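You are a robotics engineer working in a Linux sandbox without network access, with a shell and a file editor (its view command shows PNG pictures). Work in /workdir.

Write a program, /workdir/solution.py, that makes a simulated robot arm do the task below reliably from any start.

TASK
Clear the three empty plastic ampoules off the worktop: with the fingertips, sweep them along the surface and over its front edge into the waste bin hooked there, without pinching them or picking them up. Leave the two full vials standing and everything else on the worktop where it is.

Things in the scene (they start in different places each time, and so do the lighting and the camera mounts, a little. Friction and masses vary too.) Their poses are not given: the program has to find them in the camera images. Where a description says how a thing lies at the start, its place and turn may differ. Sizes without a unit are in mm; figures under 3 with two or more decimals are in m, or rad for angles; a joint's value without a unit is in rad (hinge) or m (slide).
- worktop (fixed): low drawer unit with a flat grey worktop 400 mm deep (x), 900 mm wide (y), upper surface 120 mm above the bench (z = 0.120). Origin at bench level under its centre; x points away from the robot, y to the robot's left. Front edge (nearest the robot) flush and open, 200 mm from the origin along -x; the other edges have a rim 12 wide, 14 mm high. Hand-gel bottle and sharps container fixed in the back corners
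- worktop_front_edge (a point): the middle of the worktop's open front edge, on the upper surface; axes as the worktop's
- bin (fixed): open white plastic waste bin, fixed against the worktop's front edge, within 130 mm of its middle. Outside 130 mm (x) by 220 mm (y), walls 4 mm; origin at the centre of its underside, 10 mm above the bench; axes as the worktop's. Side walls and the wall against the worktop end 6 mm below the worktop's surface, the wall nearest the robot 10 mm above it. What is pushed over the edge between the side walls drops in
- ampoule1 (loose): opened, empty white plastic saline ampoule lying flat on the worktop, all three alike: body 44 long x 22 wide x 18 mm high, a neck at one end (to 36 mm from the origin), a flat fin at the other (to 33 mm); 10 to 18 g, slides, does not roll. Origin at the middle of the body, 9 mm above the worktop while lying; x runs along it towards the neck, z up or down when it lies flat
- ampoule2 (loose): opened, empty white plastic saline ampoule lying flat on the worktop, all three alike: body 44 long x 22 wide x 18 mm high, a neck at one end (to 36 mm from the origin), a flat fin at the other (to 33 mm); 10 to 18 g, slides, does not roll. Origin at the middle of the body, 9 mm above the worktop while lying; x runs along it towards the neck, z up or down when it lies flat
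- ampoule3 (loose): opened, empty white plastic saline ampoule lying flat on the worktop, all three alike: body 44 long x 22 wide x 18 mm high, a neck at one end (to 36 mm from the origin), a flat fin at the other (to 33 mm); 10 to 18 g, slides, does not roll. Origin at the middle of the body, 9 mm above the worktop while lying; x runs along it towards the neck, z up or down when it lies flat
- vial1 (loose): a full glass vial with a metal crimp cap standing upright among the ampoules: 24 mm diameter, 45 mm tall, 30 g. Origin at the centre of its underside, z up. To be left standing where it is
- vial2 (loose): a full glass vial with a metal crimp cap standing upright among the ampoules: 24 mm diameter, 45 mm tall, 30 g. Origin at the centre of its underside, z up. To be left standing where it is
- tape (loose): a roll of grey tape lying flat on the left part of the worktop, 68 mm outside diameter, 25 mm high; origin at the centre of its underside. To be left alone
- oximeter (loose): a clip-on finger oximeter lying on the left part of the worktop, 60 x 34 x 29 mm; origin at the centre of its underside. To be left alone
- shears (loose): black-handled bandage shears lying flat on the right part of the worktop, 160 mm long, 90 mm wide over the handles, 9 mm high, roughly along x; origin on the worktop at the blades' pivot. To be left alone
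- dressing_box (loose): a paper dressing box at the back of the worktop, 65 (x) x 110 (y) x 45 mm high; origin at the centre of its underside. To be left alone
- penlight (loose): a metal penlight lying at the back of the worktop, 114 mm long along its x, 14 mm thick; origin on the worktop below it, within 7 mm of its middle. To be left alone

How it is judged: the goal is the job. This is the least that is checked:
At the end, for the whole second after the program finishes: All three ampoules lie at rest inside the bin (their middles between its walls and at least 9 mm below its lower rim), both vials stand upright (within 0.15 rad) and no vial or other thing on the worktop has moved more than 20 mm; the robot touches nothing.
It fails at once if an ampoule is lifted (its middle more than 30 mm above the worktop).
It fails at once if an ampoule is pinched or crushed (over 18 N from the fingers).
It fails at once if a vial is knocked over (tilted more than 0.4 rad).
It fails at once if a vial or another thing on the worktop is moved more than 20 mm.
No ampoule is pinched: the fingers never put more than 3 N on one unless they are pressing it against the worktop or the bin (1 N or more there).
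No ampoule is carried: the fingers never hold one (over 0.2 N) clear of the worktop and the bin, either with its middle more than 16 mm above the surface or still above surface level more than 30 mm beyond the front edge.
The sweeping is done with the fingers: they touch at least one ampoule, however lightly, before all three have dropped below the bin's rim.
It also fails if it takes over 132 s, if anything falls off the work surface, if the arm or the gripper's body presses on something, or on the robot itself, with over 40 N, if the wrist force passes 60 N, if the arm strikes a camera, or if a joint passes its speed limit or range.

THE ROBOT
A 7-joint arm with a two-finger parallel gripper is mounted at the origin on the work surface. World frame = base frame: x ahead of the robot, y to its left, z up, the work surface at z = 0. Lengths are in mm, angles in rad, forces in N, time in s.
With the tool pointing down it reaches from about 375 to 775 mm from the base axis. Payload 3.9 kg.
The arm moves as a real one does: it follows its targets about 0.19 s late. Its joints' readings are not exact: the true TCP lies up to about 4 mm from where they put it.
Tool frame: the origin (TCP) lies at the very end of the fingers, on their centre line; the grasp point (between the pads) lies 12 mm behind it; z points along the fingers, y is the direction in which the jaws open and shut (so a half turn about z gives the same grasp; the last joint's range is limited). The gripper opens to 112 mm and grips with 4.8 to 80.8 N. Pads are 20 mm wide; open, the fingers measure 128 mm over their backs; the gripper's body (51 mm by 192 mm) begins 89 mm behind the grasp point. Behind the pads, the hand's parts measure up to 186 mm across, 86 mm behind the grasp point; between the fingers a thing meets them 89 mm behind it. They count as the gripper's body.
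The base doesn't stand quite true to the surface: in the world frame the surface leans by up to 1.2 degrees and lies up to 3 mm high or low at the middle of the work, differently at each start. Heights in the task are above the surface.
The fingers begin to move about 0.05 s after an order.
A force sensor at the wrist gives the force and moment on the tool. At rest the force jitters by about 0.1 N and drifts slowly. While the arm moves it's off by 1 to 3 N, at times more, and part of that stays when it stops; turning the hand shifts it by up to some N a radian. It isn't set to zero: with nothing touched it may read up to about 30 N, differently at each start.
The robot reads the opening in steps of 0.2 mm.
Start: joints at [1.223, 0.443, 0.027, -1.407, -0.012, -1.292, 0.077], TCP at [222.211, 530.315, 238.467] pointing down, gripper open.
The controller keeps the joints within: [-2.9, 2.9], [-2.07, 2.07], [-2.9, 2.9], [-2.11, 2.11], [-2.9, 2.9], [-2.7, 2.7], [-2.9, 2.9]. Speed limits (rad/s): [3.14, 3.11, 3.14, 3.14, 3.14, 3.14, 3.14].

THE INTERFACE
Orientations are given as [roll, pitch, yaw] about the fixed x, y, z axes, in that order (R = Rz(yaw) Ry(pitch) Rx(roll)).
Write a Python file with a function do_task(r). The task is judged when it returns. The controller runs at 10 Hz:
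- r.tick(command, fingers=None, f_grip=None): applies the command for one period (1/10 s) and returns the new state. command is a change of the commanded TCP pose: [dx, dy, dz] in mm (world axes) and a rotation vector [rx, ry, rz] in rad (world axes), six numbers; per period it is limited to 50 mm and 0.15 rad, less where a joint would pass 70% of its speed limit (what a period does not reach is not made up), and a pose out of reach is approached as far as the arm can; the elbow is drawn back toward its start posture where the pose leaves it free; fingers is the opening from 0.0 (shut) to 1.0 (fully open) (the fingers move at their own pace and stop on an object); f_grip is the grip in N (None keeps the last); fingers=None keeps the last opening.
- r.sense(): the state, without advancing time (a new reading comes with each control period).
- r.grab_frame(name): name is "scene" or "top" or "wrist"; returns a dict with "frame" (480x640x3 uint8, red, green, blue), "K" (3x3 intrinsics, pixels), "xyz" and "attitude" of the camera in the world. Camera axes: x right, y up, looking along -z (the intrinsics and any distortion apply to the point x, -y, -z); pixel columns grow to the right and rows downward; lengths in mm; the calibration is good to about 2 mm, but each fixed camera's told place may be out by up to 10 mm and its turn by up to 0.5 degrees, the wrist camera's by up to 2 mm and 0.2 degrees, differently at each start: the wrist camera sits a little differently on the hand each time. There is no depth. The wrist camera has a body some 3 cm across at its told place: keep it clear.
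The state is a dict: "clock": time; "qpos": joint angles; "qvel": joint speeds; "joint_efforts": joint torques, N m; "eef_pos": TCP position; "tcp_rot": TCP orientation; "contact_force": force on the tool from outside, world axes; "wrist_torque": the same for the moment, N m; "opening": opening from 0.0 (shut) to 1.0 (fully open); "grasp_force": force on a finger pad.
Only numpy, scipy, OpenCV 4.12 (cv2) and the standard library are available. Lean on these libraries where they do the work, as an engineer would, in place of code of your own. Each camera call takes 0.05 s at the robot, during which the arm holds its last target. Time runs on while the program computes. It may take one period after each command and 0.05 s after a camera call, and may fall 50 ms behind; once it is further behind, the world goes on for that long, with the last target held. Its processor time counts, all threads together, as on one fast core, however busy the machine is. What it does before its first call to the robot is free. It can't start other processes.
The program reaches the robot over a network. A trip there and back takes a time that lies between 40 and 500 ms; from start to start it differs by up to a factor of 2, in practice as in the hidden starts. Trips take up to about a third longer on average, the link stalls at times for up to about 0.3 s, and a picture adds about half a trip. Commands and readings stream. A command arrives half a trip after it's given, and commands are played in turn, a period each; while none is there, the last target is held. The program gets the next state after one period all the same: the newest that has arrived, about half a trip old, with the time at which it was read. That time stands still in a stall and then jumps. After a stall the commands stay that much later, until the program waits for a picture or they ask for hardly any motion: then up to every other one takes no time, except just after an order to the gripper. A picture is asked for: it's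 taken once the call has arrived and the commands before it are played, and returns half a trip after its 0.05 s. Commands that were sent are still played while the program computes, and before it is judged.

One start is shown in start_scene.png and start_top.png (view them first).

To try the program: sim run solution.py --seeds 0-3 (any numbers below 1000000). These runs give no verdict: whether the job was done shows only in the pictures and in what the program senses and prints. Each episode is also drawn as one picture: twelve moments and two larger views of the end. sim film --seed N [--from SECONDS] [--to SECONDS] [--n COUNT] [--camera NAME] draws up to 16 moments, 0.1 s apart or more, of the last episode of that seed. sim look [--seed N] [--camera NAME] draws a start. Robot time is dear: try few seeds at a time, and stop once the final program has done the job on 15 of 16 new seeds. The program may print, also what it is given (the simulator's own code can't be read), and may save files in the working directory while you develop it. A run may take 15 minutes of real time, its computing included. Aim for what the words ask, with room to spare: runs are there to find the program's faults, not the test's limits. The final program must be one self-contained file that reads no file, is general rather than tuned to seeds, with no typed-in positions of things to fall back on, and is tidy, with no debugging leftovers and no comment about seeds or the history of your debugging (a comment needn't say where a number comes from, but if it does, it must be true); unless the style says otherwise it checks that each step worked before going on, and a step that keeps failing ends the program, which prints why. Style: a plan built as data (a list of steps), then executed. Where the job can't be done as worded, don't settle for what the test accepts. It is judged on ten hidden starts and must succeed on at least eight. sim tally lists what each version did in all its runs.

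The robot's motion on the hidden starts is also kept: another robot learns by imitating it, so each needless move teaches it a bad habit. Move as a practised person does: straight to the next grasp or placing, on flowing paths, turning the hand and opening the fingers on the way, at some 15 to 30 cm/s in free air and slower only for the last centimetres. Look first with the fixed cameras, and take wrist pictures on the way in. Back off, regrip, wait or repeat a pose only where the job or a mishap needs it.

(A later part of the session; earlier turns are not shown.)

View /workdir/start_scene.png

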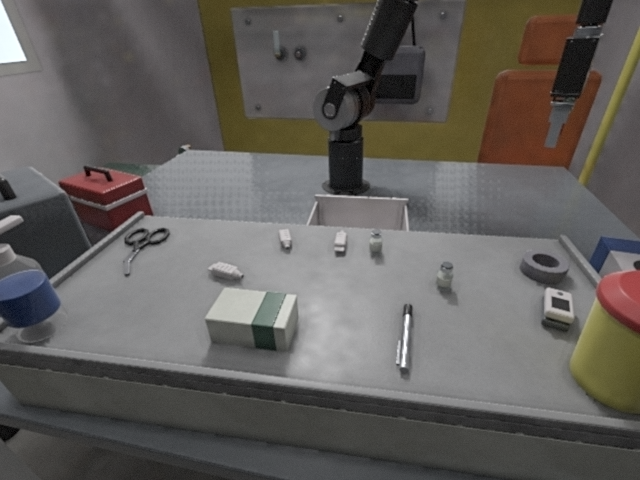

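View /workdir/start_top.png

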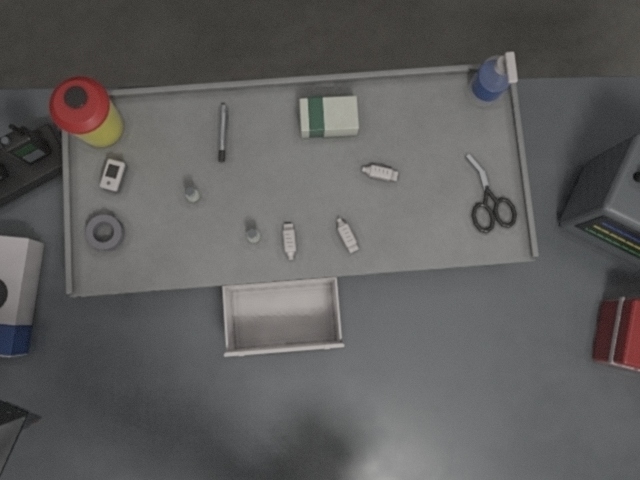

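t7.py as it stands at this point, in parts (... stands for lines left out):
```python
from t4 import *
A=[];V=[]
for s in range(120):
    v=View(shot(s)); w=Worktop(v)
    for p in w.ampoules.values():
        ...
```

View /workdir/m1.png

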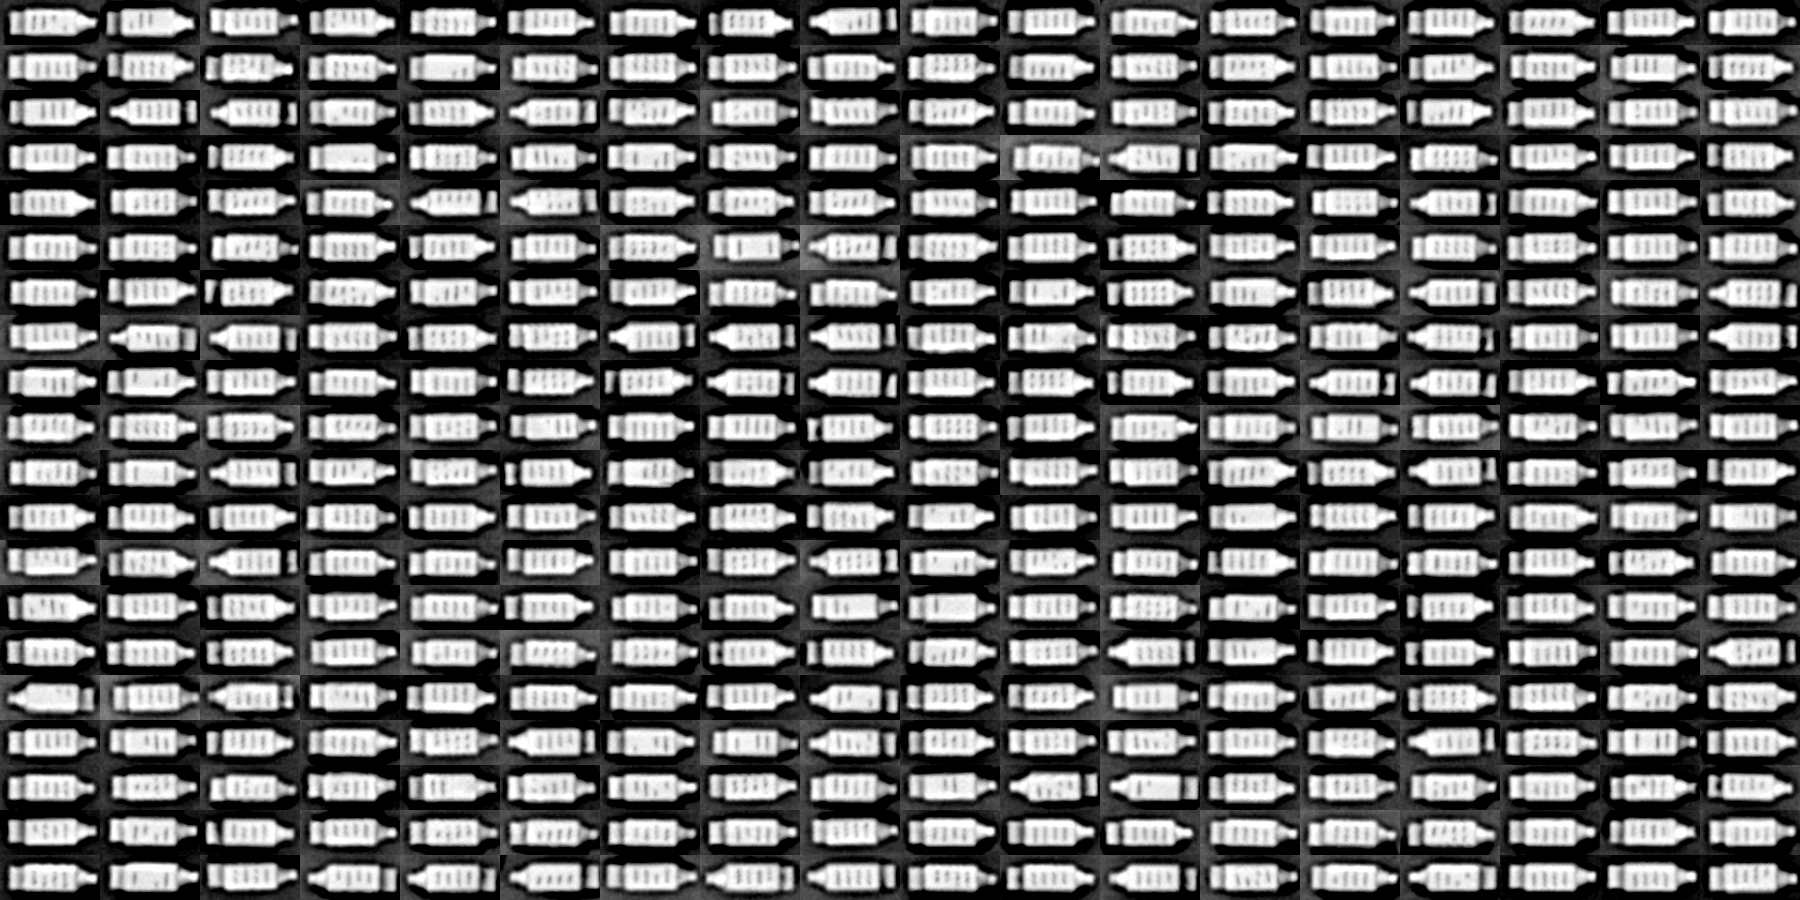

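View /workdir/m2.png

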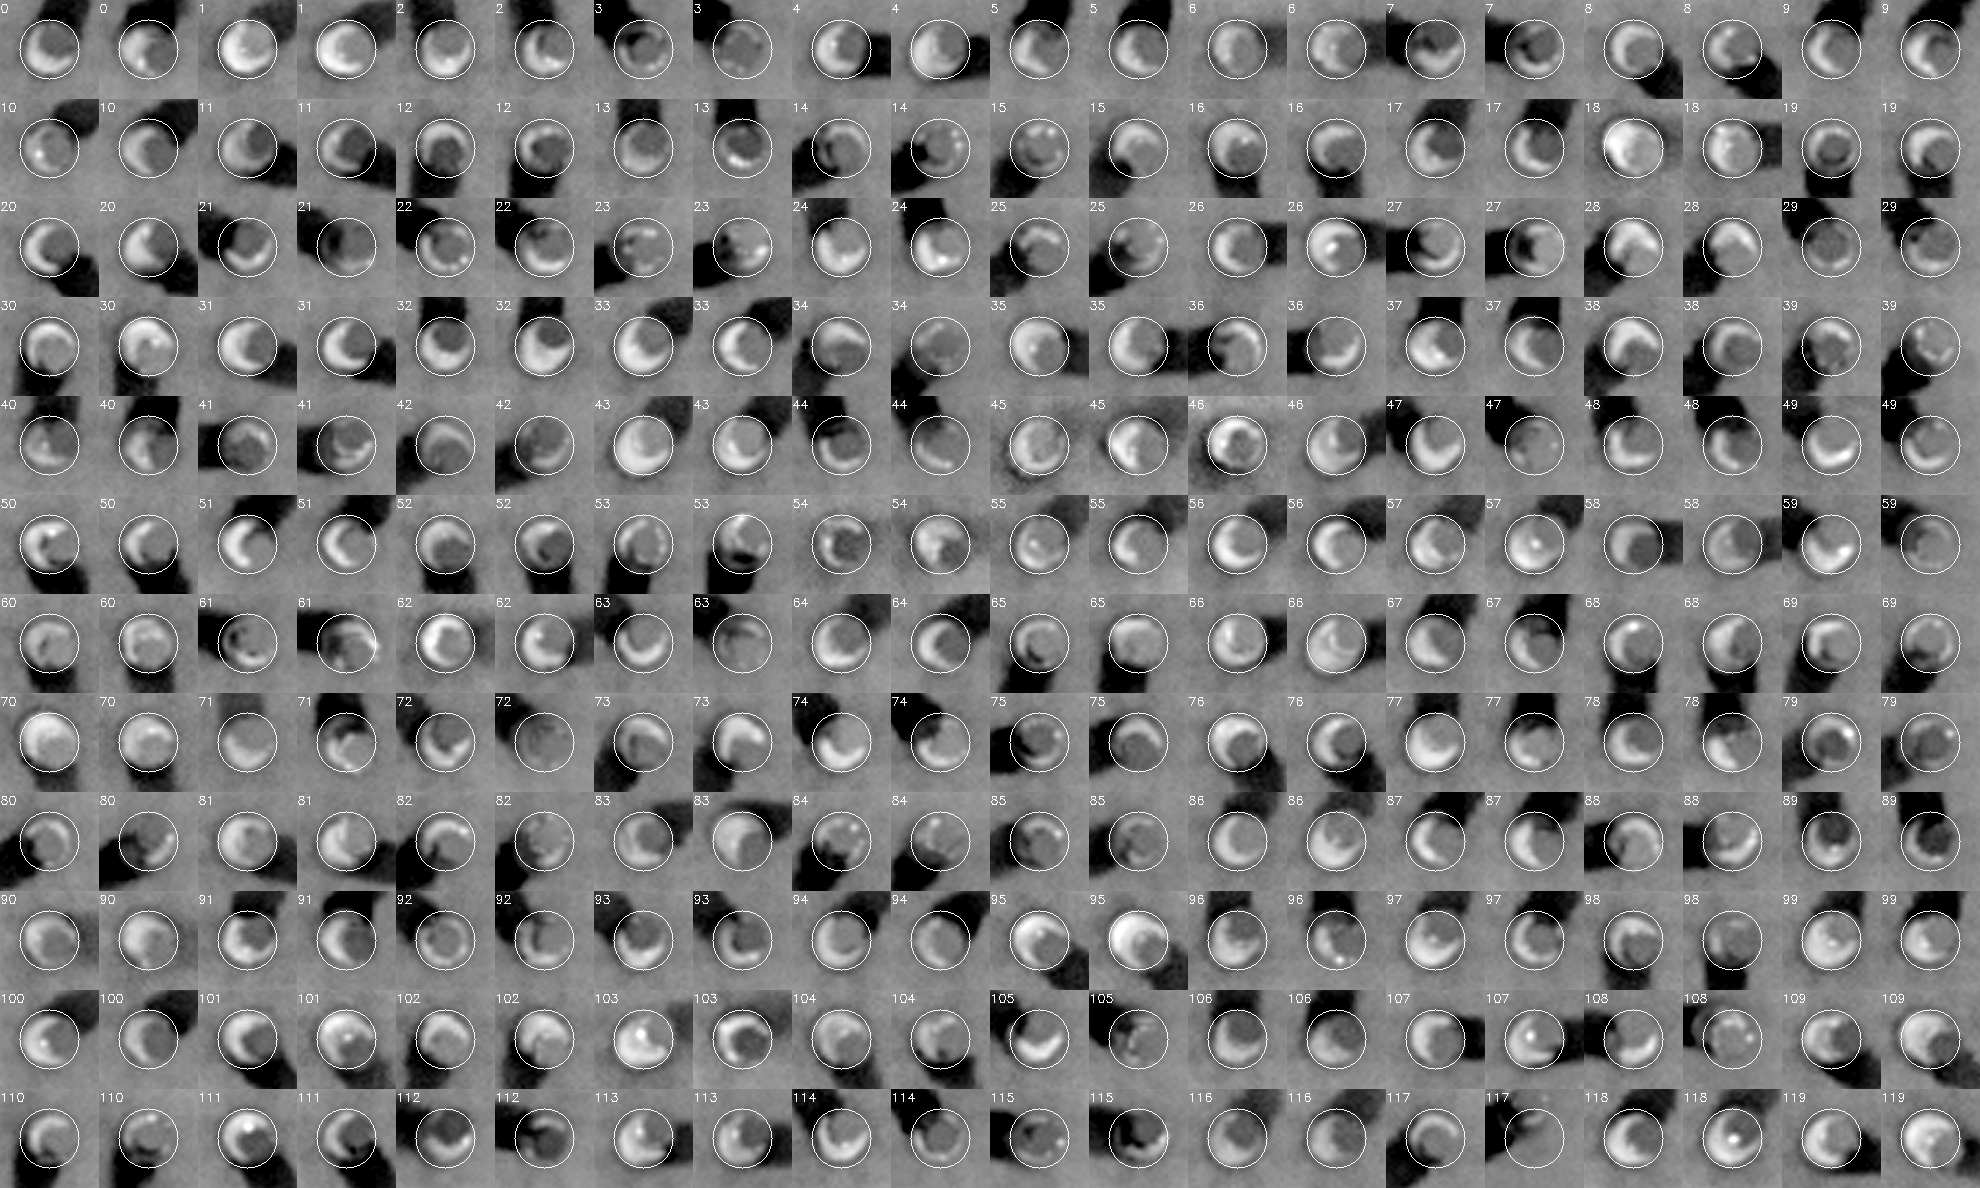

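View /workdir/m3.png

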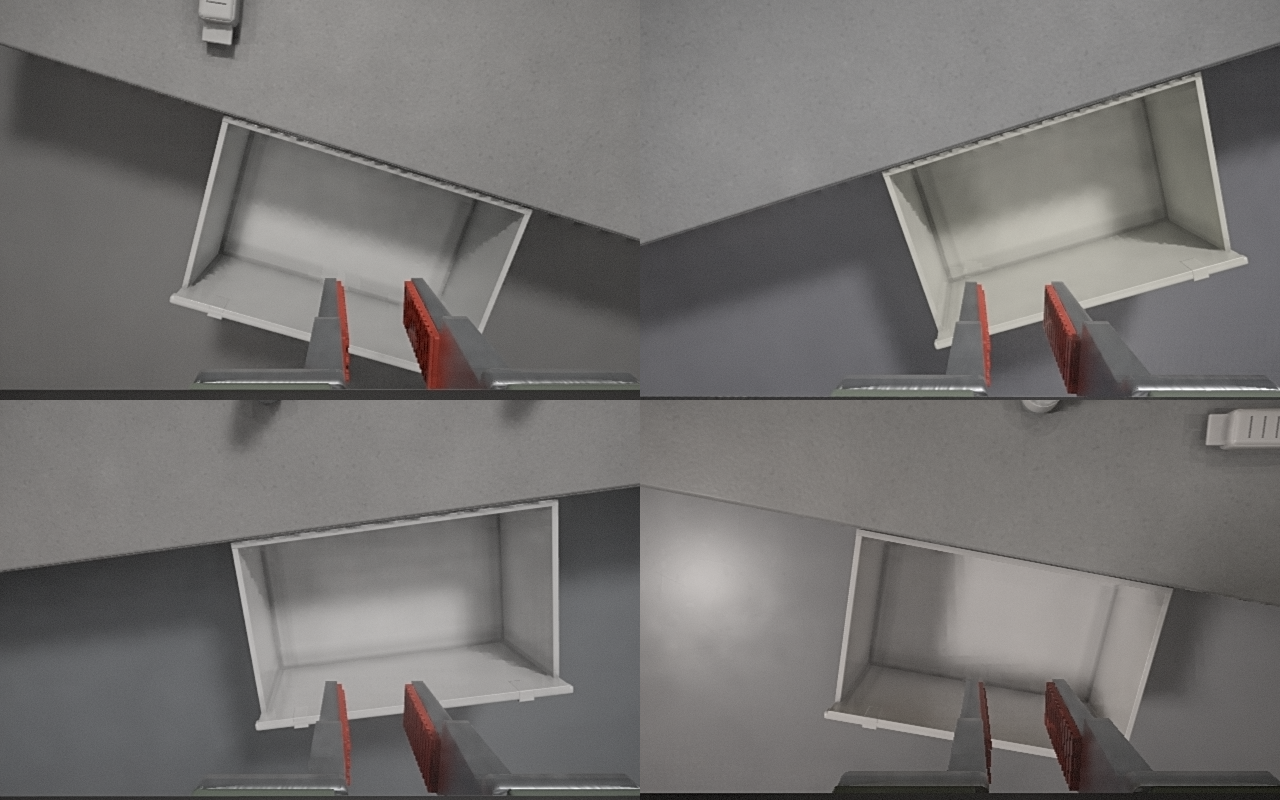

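```bash
cd /workdir; python3 - <<'E'
s=open('solution.py').read()
def rep(a,b,c=1):
    global s
    assert s.count(a)>=1,a
    s=s.replace(a,b)
# ampoule spotting
rep('''    """Poses of the plain white blobs that best fit an ampoule's outline."""''','''    """Poses of the plain white blobs that fit an ampoule's outline, best first."""''')
rep('''        for neck in np.arctan2(axis[1], axis[0]) + np.array([0, np.pi]):
            pose = (*(middle + unit(neck)), neck)
''','''        for neck, shift in product(np.arctan2(axis[1], axis[0]) + np.array([0, np.pi]), (-4, -2, 0, 2, 4)):
            pose = (*(middle + shift * unit(neck)), neck)
''')
rep("from dataclasses import dataclass\n","from dataclasses import dataclass\nfrom itertools import product\n")
rep('''    poses = [np.array(pose) for fit, pose in sorted(found, reverse=True)[:AMPOULES] if fit > 0.7]
    if len(poses) < AMPOULES:
        raise StepFailed(f"the top camera shows {len(poses)} ampoules, not {AMPOULES}")
    return poses
''','''    return [np.array(pose) for fit, pose in sorted(found, reverse=True) if fit > 0.7]
''')
rep('''spot_ampoules(grid, level, self.work_area)))
''','''spot_ampoules(grid, level, self.work_area)[:AMPOULES]))
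        if len(self.ampoules) < AMPOULES:
            raise StepFailed(f"the top camera shows {len(self.ampoules)} ampoules, not {AMPOULES}")
''')
# vials
rep('''    """Places of the vials' shoulders: each shows as a thin light ring on a small patch of its own."""''','''    """Places of the vials' shoulders, and how far off each may be.

    A vial shows as a thin light ring on a small patch of its own; the fainter the ring, the greater the doubt.
    """''')
rep("    vials = []\n","    vials, doubts = [], []\n")
rep("        score[grid.distance(vials[-1]) < 40] = 0\n    return vials\n","        doubts.append(min(0.8 / best ** 2, 15))\n        score[grid.distance(vials[-1]) < 40] = 0\n    return np.array(vials), doubts\n")
rep("shoulders = spot_vials","shoulders, doubts = spot_vials")
rep("self.vials = under(np.array(shoulders), VIAL_SHOULDER)","self.vials = under(shoulders, VIAL_SHOULDER)")
rep('''        # The clutter's mask takes in a dark fringe round each thing, a few mm wide.
        self.from_fixed = np.min([distance_to(clutter) + 3, *(grid.distance(v) - VIAL_RADIUS for v in self.vials)], axis=0)
''','''        from_vials = [grid.distance(vial) - VIAL_RADIUS - doubt for vial, doubt in zip(self.vials, doubts)]
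        # The clutter's mask takes in a dark fringe round each thing, a few mm wide.
        self.from_fixed = np.min([distance_to(clutter) + 3, *from_vials], axis=0)
''')
# neck or fin
a=s.index("    # Beside the line of the neck"); b=s.index("# ---------------------------------------------------------------------------- what is known")
s=s[:a]+'''    # Across its end the fin is evenly bright, whereas the neck has the worktop on either side.
    body = Grid((-31, 31), (-7, 7), 0.5, (*ends.mean(axis=0), np.angle(as_complex(ends[0] - ends[1]))))
    image = np.log(view.rectify(body, z + AMPOULE_HEIGHT / 2))
    unevenness = abs(image - image[len(image) // 2])[abs(body.y[:, 0]) > 5.5].mean(axis=0)
    return ends if unevenness[-5:].sum() > unevenness[:5].sum() else ends[::-1]


'''+s[b:]
# plane
a=s.index("    def add_gauge"); b=s.index("    def add_match")
s=s[:a]+'''    def add_gauge(self, gauge):
        """Refit the surface to the gauges, holding its lean near level where they say nothing."""
        if abs(gauge.misfit([0, 0, TOP_Z])) > 18:
            raise StepFailed("the wrist picture gives an impossible height for the worktop")
        self.gauges.append(gauge)
        while True:
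            fit = least_squares(lambda plane: [*(g.misfit(plane) for g in self.gauges), *plane[:2] / 0.012],
                                self.plane, x_scale=[0.01, 0.01, 5])
            self.plane = fit.x
            if abs(fit.fun).max() < 2.5:
                return
            del self.gauges[0]      # they disagree, and the newest is of the place that matters next

'''+s[b:]
a=s.index("@dataclass\nclass Step:")
s=s[:a]+'''@dataclass
class Step:
    action: str             # the name of the Job method that carries it out
    ampoule: int = None
    stroke: Stroke = None
    stray: bool = False     # the ampoule is only suspected to lie where the stroke begins
    failures: int = 0


def plan_ampoule(number, strokes):
    steps = [Step(action, number, stroke) for stroke in strokes for action in ("look", "sweep")]
    return steps + [Step("confirm", number)]


def plan_clearing(worktop, hand):
    """Steps for the ampoules still on the worktop: always next the nearest one that has a way to the bin."""
    left, steps = dict(worktop.ampoules), []
    while left:
        for number in sorted(left, key=lambda n: np.hypot(*left[n][:2])):
            strokes = Router(worktop, [left[n] for n in left if n != number]).route(left[number], hand)
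            if strokes:
                break
        else:
            if steps:
                return steps + [Step("replan")]
            raise StepFailed("no ampoule has a clear way to the bin")
        steps += plan_ampoule(number, strokes)
        hand = strokes[-1].track[-1, 2] + strokes[-1].yaw
        del left[number]
    return steps


def without(number, steps):
    return [step for step in steps if step.ampoule != number]


class Job:
    """Carries out the plan. Each action gets its step and the steps after it, and returns the steps now left."""

    def __init__(self, robot):
        self.robot = robot
        self.arm = self.worktop = self.watch = None
        self.slips = 0

    def run(self):
        steps = [Step("chart")]
        while steps:
            step = steps[0]
            try:
                steps = getattr(self, step.action)(step, steps[1:])
            except StepFailed as failure:
                step.failures += 1
                if step.failures >= ATTEMPTS:
                    raise StepFailed(f"'{step.action}' keeps failing: {failure}") from failure
                print(f"Trying '{step.action}' again: {failure}.")
            if steps and self.slips > ATTEMPTS:
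                raise StepFailed("the ampoules keep slipping from the fingers")
            if steps and self.robot.sense()["clock"] > TIME_LIMIT:
                raise StepFailed("out of time")

    @property
    def hand(self):
        """The hand's yaw in the map."""
        return self.arm.pose[3] - self.worktop.angle

    def above(self, points, height, yaw):
        """Hand poses in the world, from points and yaws in the map and heights above the worktop."""
        world = self.worktop.to_world(points)
        return np.stack(np.broadcast_arrays(world[..., 0], world[..., 1], self.worktop.height(world) + height,
                                            yaw + self.worktop.angle), axis=-1)

    def fly_to(self, goal, gap):
        self.arm.fly(bezier(self.arm.pose, goal), gap)

    def chart(self, step, rest):
        """Map the worktop with the fixed cameras and lay out the whole plan."""
        top, scene = (View(self.robot.grab_frame(camera)) for camera in ("top", "scene"))
        self.worktop = Worktop(top)
        self.watch = Watch(scene, self.worktop)
        self.arm = Arm(self.robot)
        return [Step("survey")] + plan_clearing(self.worktop, 0.0)

    def replan(self, step, rest):
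        return plan_clearing(self.worktop, self.hand)

    def survey(self, step, rest):
        """On the way in, measure the bin, and with it the worktop's height at the edge."""
        top, first = self.worktop, rest[0].stroke
        yaw = np.clip(first.track[0, 2] + first.yaw, -0.3, 0.3)
        camera = np.array([15, 35 - 50 * step.failures])        # a new try needs a new angle on any glare
        self.fly_to(self.above(camera - turn(yaw) @ CAMERA_OFFSET, SURVEY_HEIGHT, yaw), first.push.gap)
        view = self.arm.picture("wrist")
        frame, sides = measure_bin(view, (*top.to_world((0, 0)), top.angle), TOP_Z, 28)
        top.add_gauge(Gauge.through(view, sides, TOP_Z, BIN_WIDTH, BIN_RIM))
        frame, _ = measure_bin(view, frame, top.height(frame[:2]), 8)
        top.add_match((0, 0), frame[:2])
        return rest

    def look(self, step, rest):
        """Come to the ampoule, measure it, and lay its route from where it really lies."""
        top, number, stroke = self.worktop, step.ampoule, step.stroke
        pose, yaw = top.ampoules[number], stroke.track[0, 2] + stroke.yaw
        # The ampoule must lie on the camera's side of the fingers.
        aside = (45 if stroke.push.yaw else stroke.push.landing) + 20 * step.failures
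        goal = self.above(pose[:2] - aside * unit(yaw), HOVER, yaw)
        goal[:2] *= min(1, REACH[1] / np.hypot(*goal[:2]))
        self.fly_to(goal, stroke.push.gap)
        if not top.locate(number, self.arm.picture("wrist"), roughly_known=step.stray or step.failures):
            if not step.stray:
                raise StepFailed("the wrist camera shows no ampoule where one should be")
            print("The wrist camera shows no ampoule there after all.")
            del top.ampoules[number]
            return without(number, rest)
        others = [other for n, other in top.ampoules.items() if n != number]
        strokes = Router(top, others).route(top.ampoules[number], self.hand, stroke)
        return plan_ampoule(number, strokes)[1:] + without(number, rest) if strokes else [Step("replan")]

    def sweep(self, step, rest):
        """Come down behind the ampoule, push it along its track and lift off, all in one movement."""
        stroke, push = step.stroke, step.stroke.push
        track = stroke.smooth_track()
        ahead, yaws = unit(track[:, 2]), track[:, 2] + stroke.yaw
        outwards = np.gradient(np.linalg.norm(self.worktop.to_world(track[:, :2]), axis=1))
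        heights = push.height - SAG * ndimage.gaussian_filter1d(np.sign(outwards), 8, mode="nearest")

        def hand_at(k, behind, height=None):
            return self.above(track[k, :2] - behind * ahead[k], heights[k] if height is None else height, yaws[k])

        over, low = hand_at(0, push.landing, HOVER), hand_at(0, push.landing, heights[0] + 5)
        if abs(over[3] - self.arm.pose[3]) > 0.3 or push.gap != self.arm.gap:
            self.fly_to(over, push.gap)
        descent = bezier(self.arm.pose, over, (over + low) / 2, low)
        closing = bezier(low, hand_at(0, push.landing), hand_at(0, push.landing - 5), hand_at(0, push.behind))[1:-1]
        pushing = hand_at(slice(None), push.behind)
        # Over the bin the hand swings on and up; on the worktop it eases back off the ampoule.
        leave = push.behind - 28 if stroke.drops else push.landing
        lift = bezier(pushing[-1], hand_at(-1, leave), hand_at(-1, leave, HOVER / 3), hand_at(-1, leave, HOVER))[1:]

        speeds = np.r_[np.where(descent[:, 2] < low[2] + 8, LANDING_SPEED, FREE_SPEED), [LANDING_SPEED] * len(closing),
                       [SWEEP_SPEED / np.sqrt(push.cost)] * len(pushing), [FREE_SPEED] * len(lift)]
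        self.worktop.ampoules[step.ampoule] = track[-1] + [0, 0, stroke.neck]
        if self.arm.skim(np.vstack([descent, closing, pushing, lift]), speeds):
            return rest
        print("The fingers met something and lifted off.")
        return [Step("confirm", step.ampoule)] + without(step.ampoule, rest)

    def confirm(self, step, rest):
        """Check that the ampoule has left the worktop; if it has not, go back for it."""
        top = self.worktop
        others = [pose for number, pose in top.ampoules.items() if number != step.ampoule]
        strays = [at for at in self.watch.ampoules(self.arm.picture("scene"))
                  if all(np.linalg.norm(at - pose[:2]) > 35 for pose in others)]
        if not strays:
            del top.ampoules[step.ampoule]
            return rest
        print("An ampoule seems to have stayed on the worktop; going back for it.")
        self.slips += 1
        top.ampoules[step.ampoule] = np.array([*strays[0], 0])
        there = Stroke(PUSHES[SIDE], np.array([[*strays[0], np.clip(self.hand, -1, 1)]]), 0.0, np.pi / 2)
        return [Step("look", step.ampoule, there, stray=True)] + rest


def do_task(r):
    try:
        Job(r).run()
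    except StepFailed as failure:
        print(f"Stopped: {failure}.")
    else:
        print("All three ampoules were swept over the edge at the bin.")
'''
rep('''

class Watch:''','''
    def locate(self, number, view, roughly_known):
        """Update an ampoule's pose, and what it tells of the worktop, from a wrist picture. False if it is not there."""
        mapped = self.ampoules[number]
        guess = self.to_world(mapped[:2])
        z = self.height(guess)
        if roughly_known:
            slack, angles = 40, np.arange(0, np.pi, np.pi / 20)
        else:
            slack, angles = 18, mapped[2] + self.angle + np.linspace(-0.3, 0.3, 7)
        lines = measure_ampoule(view, guess, z, slack, angles)
        if lines is not None:
            gauge = Gauge.through(view, lines, z, 3 * MARK_PITCH, AMPOULE_HEIGHT)
            self.add_gauge(gauge)
            ends = gauge.points(self.plane)[:, :2]
        else:       # with its printed face down, an ampoule shows only its outline
            grid = Grid(guess[0] + np.array([-80, 80]), guess[1] + np.array([-80, 80]), CELL)
            poses = spot_ampoules(grid, contrast(view.rectify(grid, z + 12)), grid.distance(guess) < slack)
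            if not poses:
                return False
            ends = place(poses[0], [(1, 0), (-1, 0)])
        if number in self.unmatched:
            self.unmatched.remove(number)
            self.add_match(mapped[:2], ends.mean(axis=0))
        neck, fin = self.to_map(ends)
        self.ampoules[number] = np.array([*(neck + fin) / 2, np.angle(as_complex(neck - fin))])
        return True


class Watch:''')
rep("self.undisturbed = set","self.unmatched = set")
rep("    except cv2.error as error:\n        raise StepFailed(\"the ampoule's lines are not clear in the wrist picture\") from error\n","    except cv2.error:\n        return None\n")
rep("def pace(path, speeds, turn_rates):","def pace(path, speeds, turn_rate):")
rep("within each point's limits.","within the speed limit at each point.")
rep("np.maximum(moved / speeds[1:], turned / turn_rates[1:])","np.maximum(moved / speeds[1:], turned / turn_rate)")
a=s.index("class Arm:"); b=s.index("        rest, rise, wait")
s=s[:a]+'''class Arm:
    """Streams paths to the robot with the hand pointing down, and keeps count of the commanded pose."""

    def __init__(self, robot):
        self.robot, self.state, self.gap = robot, robot.sense(), FULL_OPENING
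        self.pose = np.array([*self.state["eef_pos"], self.state["tcp_rot"][2]])

    def tick(self, pose):
        change, self.pose = pose - self.pose, pose
        self.state = self.robot.tick([*change[:3], 0, 0, change[3]], fingers=self.gap / FULL_OPENING)

    def fly(self, goal, gap):
        """Go straight to a pose in free air, setting the fingers on the way."""
        self.gap, path = gap, bezier(self.pose, goal)
        for pose in pace(path, np.full(len(path), FREE_SPEED), FREE_TURN_RATE):
            self.tick(pose)

    def skim(self, path, speeds):
        """Follow a path close to the surface, rising if the fingers rub. If they jam, lift off and return False."""
'''+s[b:]
rep("for pose in pace(path, speeds, turn_rates):","for pose in pace(path, speeds, SWEEP_TURN_RATE):")
rep("self.fly(bezier(self.pose, [*self.pose[:2], path[-1, 2], self.pose[3]]))","self.fly([*self.pose[:2], path[-1, 2], self.pose[3]], self.gap)")
rep('''    def fly_to(self, goal, gap):
        self.arm.fly(bezier(self.arm.pose, goal), gap)

''','')
rep("self.fly_to(","self.arm.fly(")
open('solution.py','w').write(s)
E
cat > t8.py <<'E'
import glob,pickle,solution as S
from solution import *
# replay wrist looks: line fit against outline fallback
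for f in sorted(glob.glob('logs/*.pkl')):
    log,pics,ev=pickle.load(open(f,'rb'))
    for e in ev:
        if e[0]!='look' or e[4] is None: continue
        v=View(pics[e[6]-1]); g=e[4][0]; z=g@e[3][:2]+e[3][2]
        l=measure_ampoule(v,g,z,40,np.arange(0,np.pi,np.pi/20))
        grid=Grid(g[0]+np.array([-80,80]),g[1]+np.array([-80,80]),CELL)
        p=spot_ampoules(grid,contrast(v.rectify(grid,z+12)),grid.distance(g)<18)
        a=np.angle(as_complex(l[0]-l[1]))
        print(f,round(a,2),[( (q[:2]-l.mean(0))@turn(a)).round(1).tolist()+[round(float(wrap(q[2]-a)),2)] for q in p])
E
python3 t8.py; python3 t7.py; cp m1.png m3.png; OMP_NUM_THREADS=1 python3 t4.py "range(120)" > o.txt; grep -E "REPLAN|PERC|flat|fin" o.txt; grep -c neck o.txt; awk 'NF<6' o.txt; OMP_NUM_THREADS=1 python3 t4.py "[117,21,3,72,47,98,$(grep -E 'REPLAN|flat|fin' o.txt | cut -d' ' -f1 | paste -sd,)]" >/dev/null
```

View /workdir/m3.png

View /workdir/m1.png

```text
logs/3187.pkl 0.12 [[3.5, -0.8, 0.01]]
logs/3187.pkl 2.47 [[0.5, -1.0, 0.01]]
logs/3187.pkl 2.17 [[-1.2, -1.2, -0.0]]
logs/3826.pkl 0.95 [[-1.2, -1.5, -0.03]]
logs/3826.pkl 1.21 [[-0.2, -1.4, -0.01]]
logs/3826.pkl -2.23 [[0.3, 1.4, -0.02]]
logs/8375.pkl -1.67 [[0.7, 1.0, 0.0]]
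logs/8375.pkl 2.41 [[-0.5, -1.0, -0.02]]
logs/8375.pkl -2.94 [[-0.6, 0.4, 0.0]]
logs/9082.pkl -1.33 [[-0.3, -1.3, -0.02]]
logs/9082.pkl 3.04 [[-0.4, -1.6, 0.01]]
logs/9082.pkl -0.29 [[0.1, 0.9, 0.01]]
logs/9082.pkl -0.28 [[-0.3, 0.8, 0.01]]
9 0.36 0.66 side20 side33 flat5 side40
11 0.47 0.36 side16 side17 fin6 side26
18 0.42 0.51 side14 side26 flat4 side37
22 0.41 0.79 flat4 side25 side30 side47
28 0.56 0.46 fin9 neck22 side25
31 0.49 0.86 fin4 side20 side35 side40
49 0.60 0.58 fin6 side12 side19 side36
52 0.54 1.18 neck26 side42 flat4 side43
57 0.50 0.83 side31 side22 fin6 side39
77 0.53 0.62 fin5 side11 side17 side42
83 0.55 0.59 side20 side27 flat3 side25
92 0.56 0.79 neck24 flat4 side25 side38
102 0.70 0.58 fin12 side23 side34
111 0.52 0.53 side22 flat4 side25 side36
16
```

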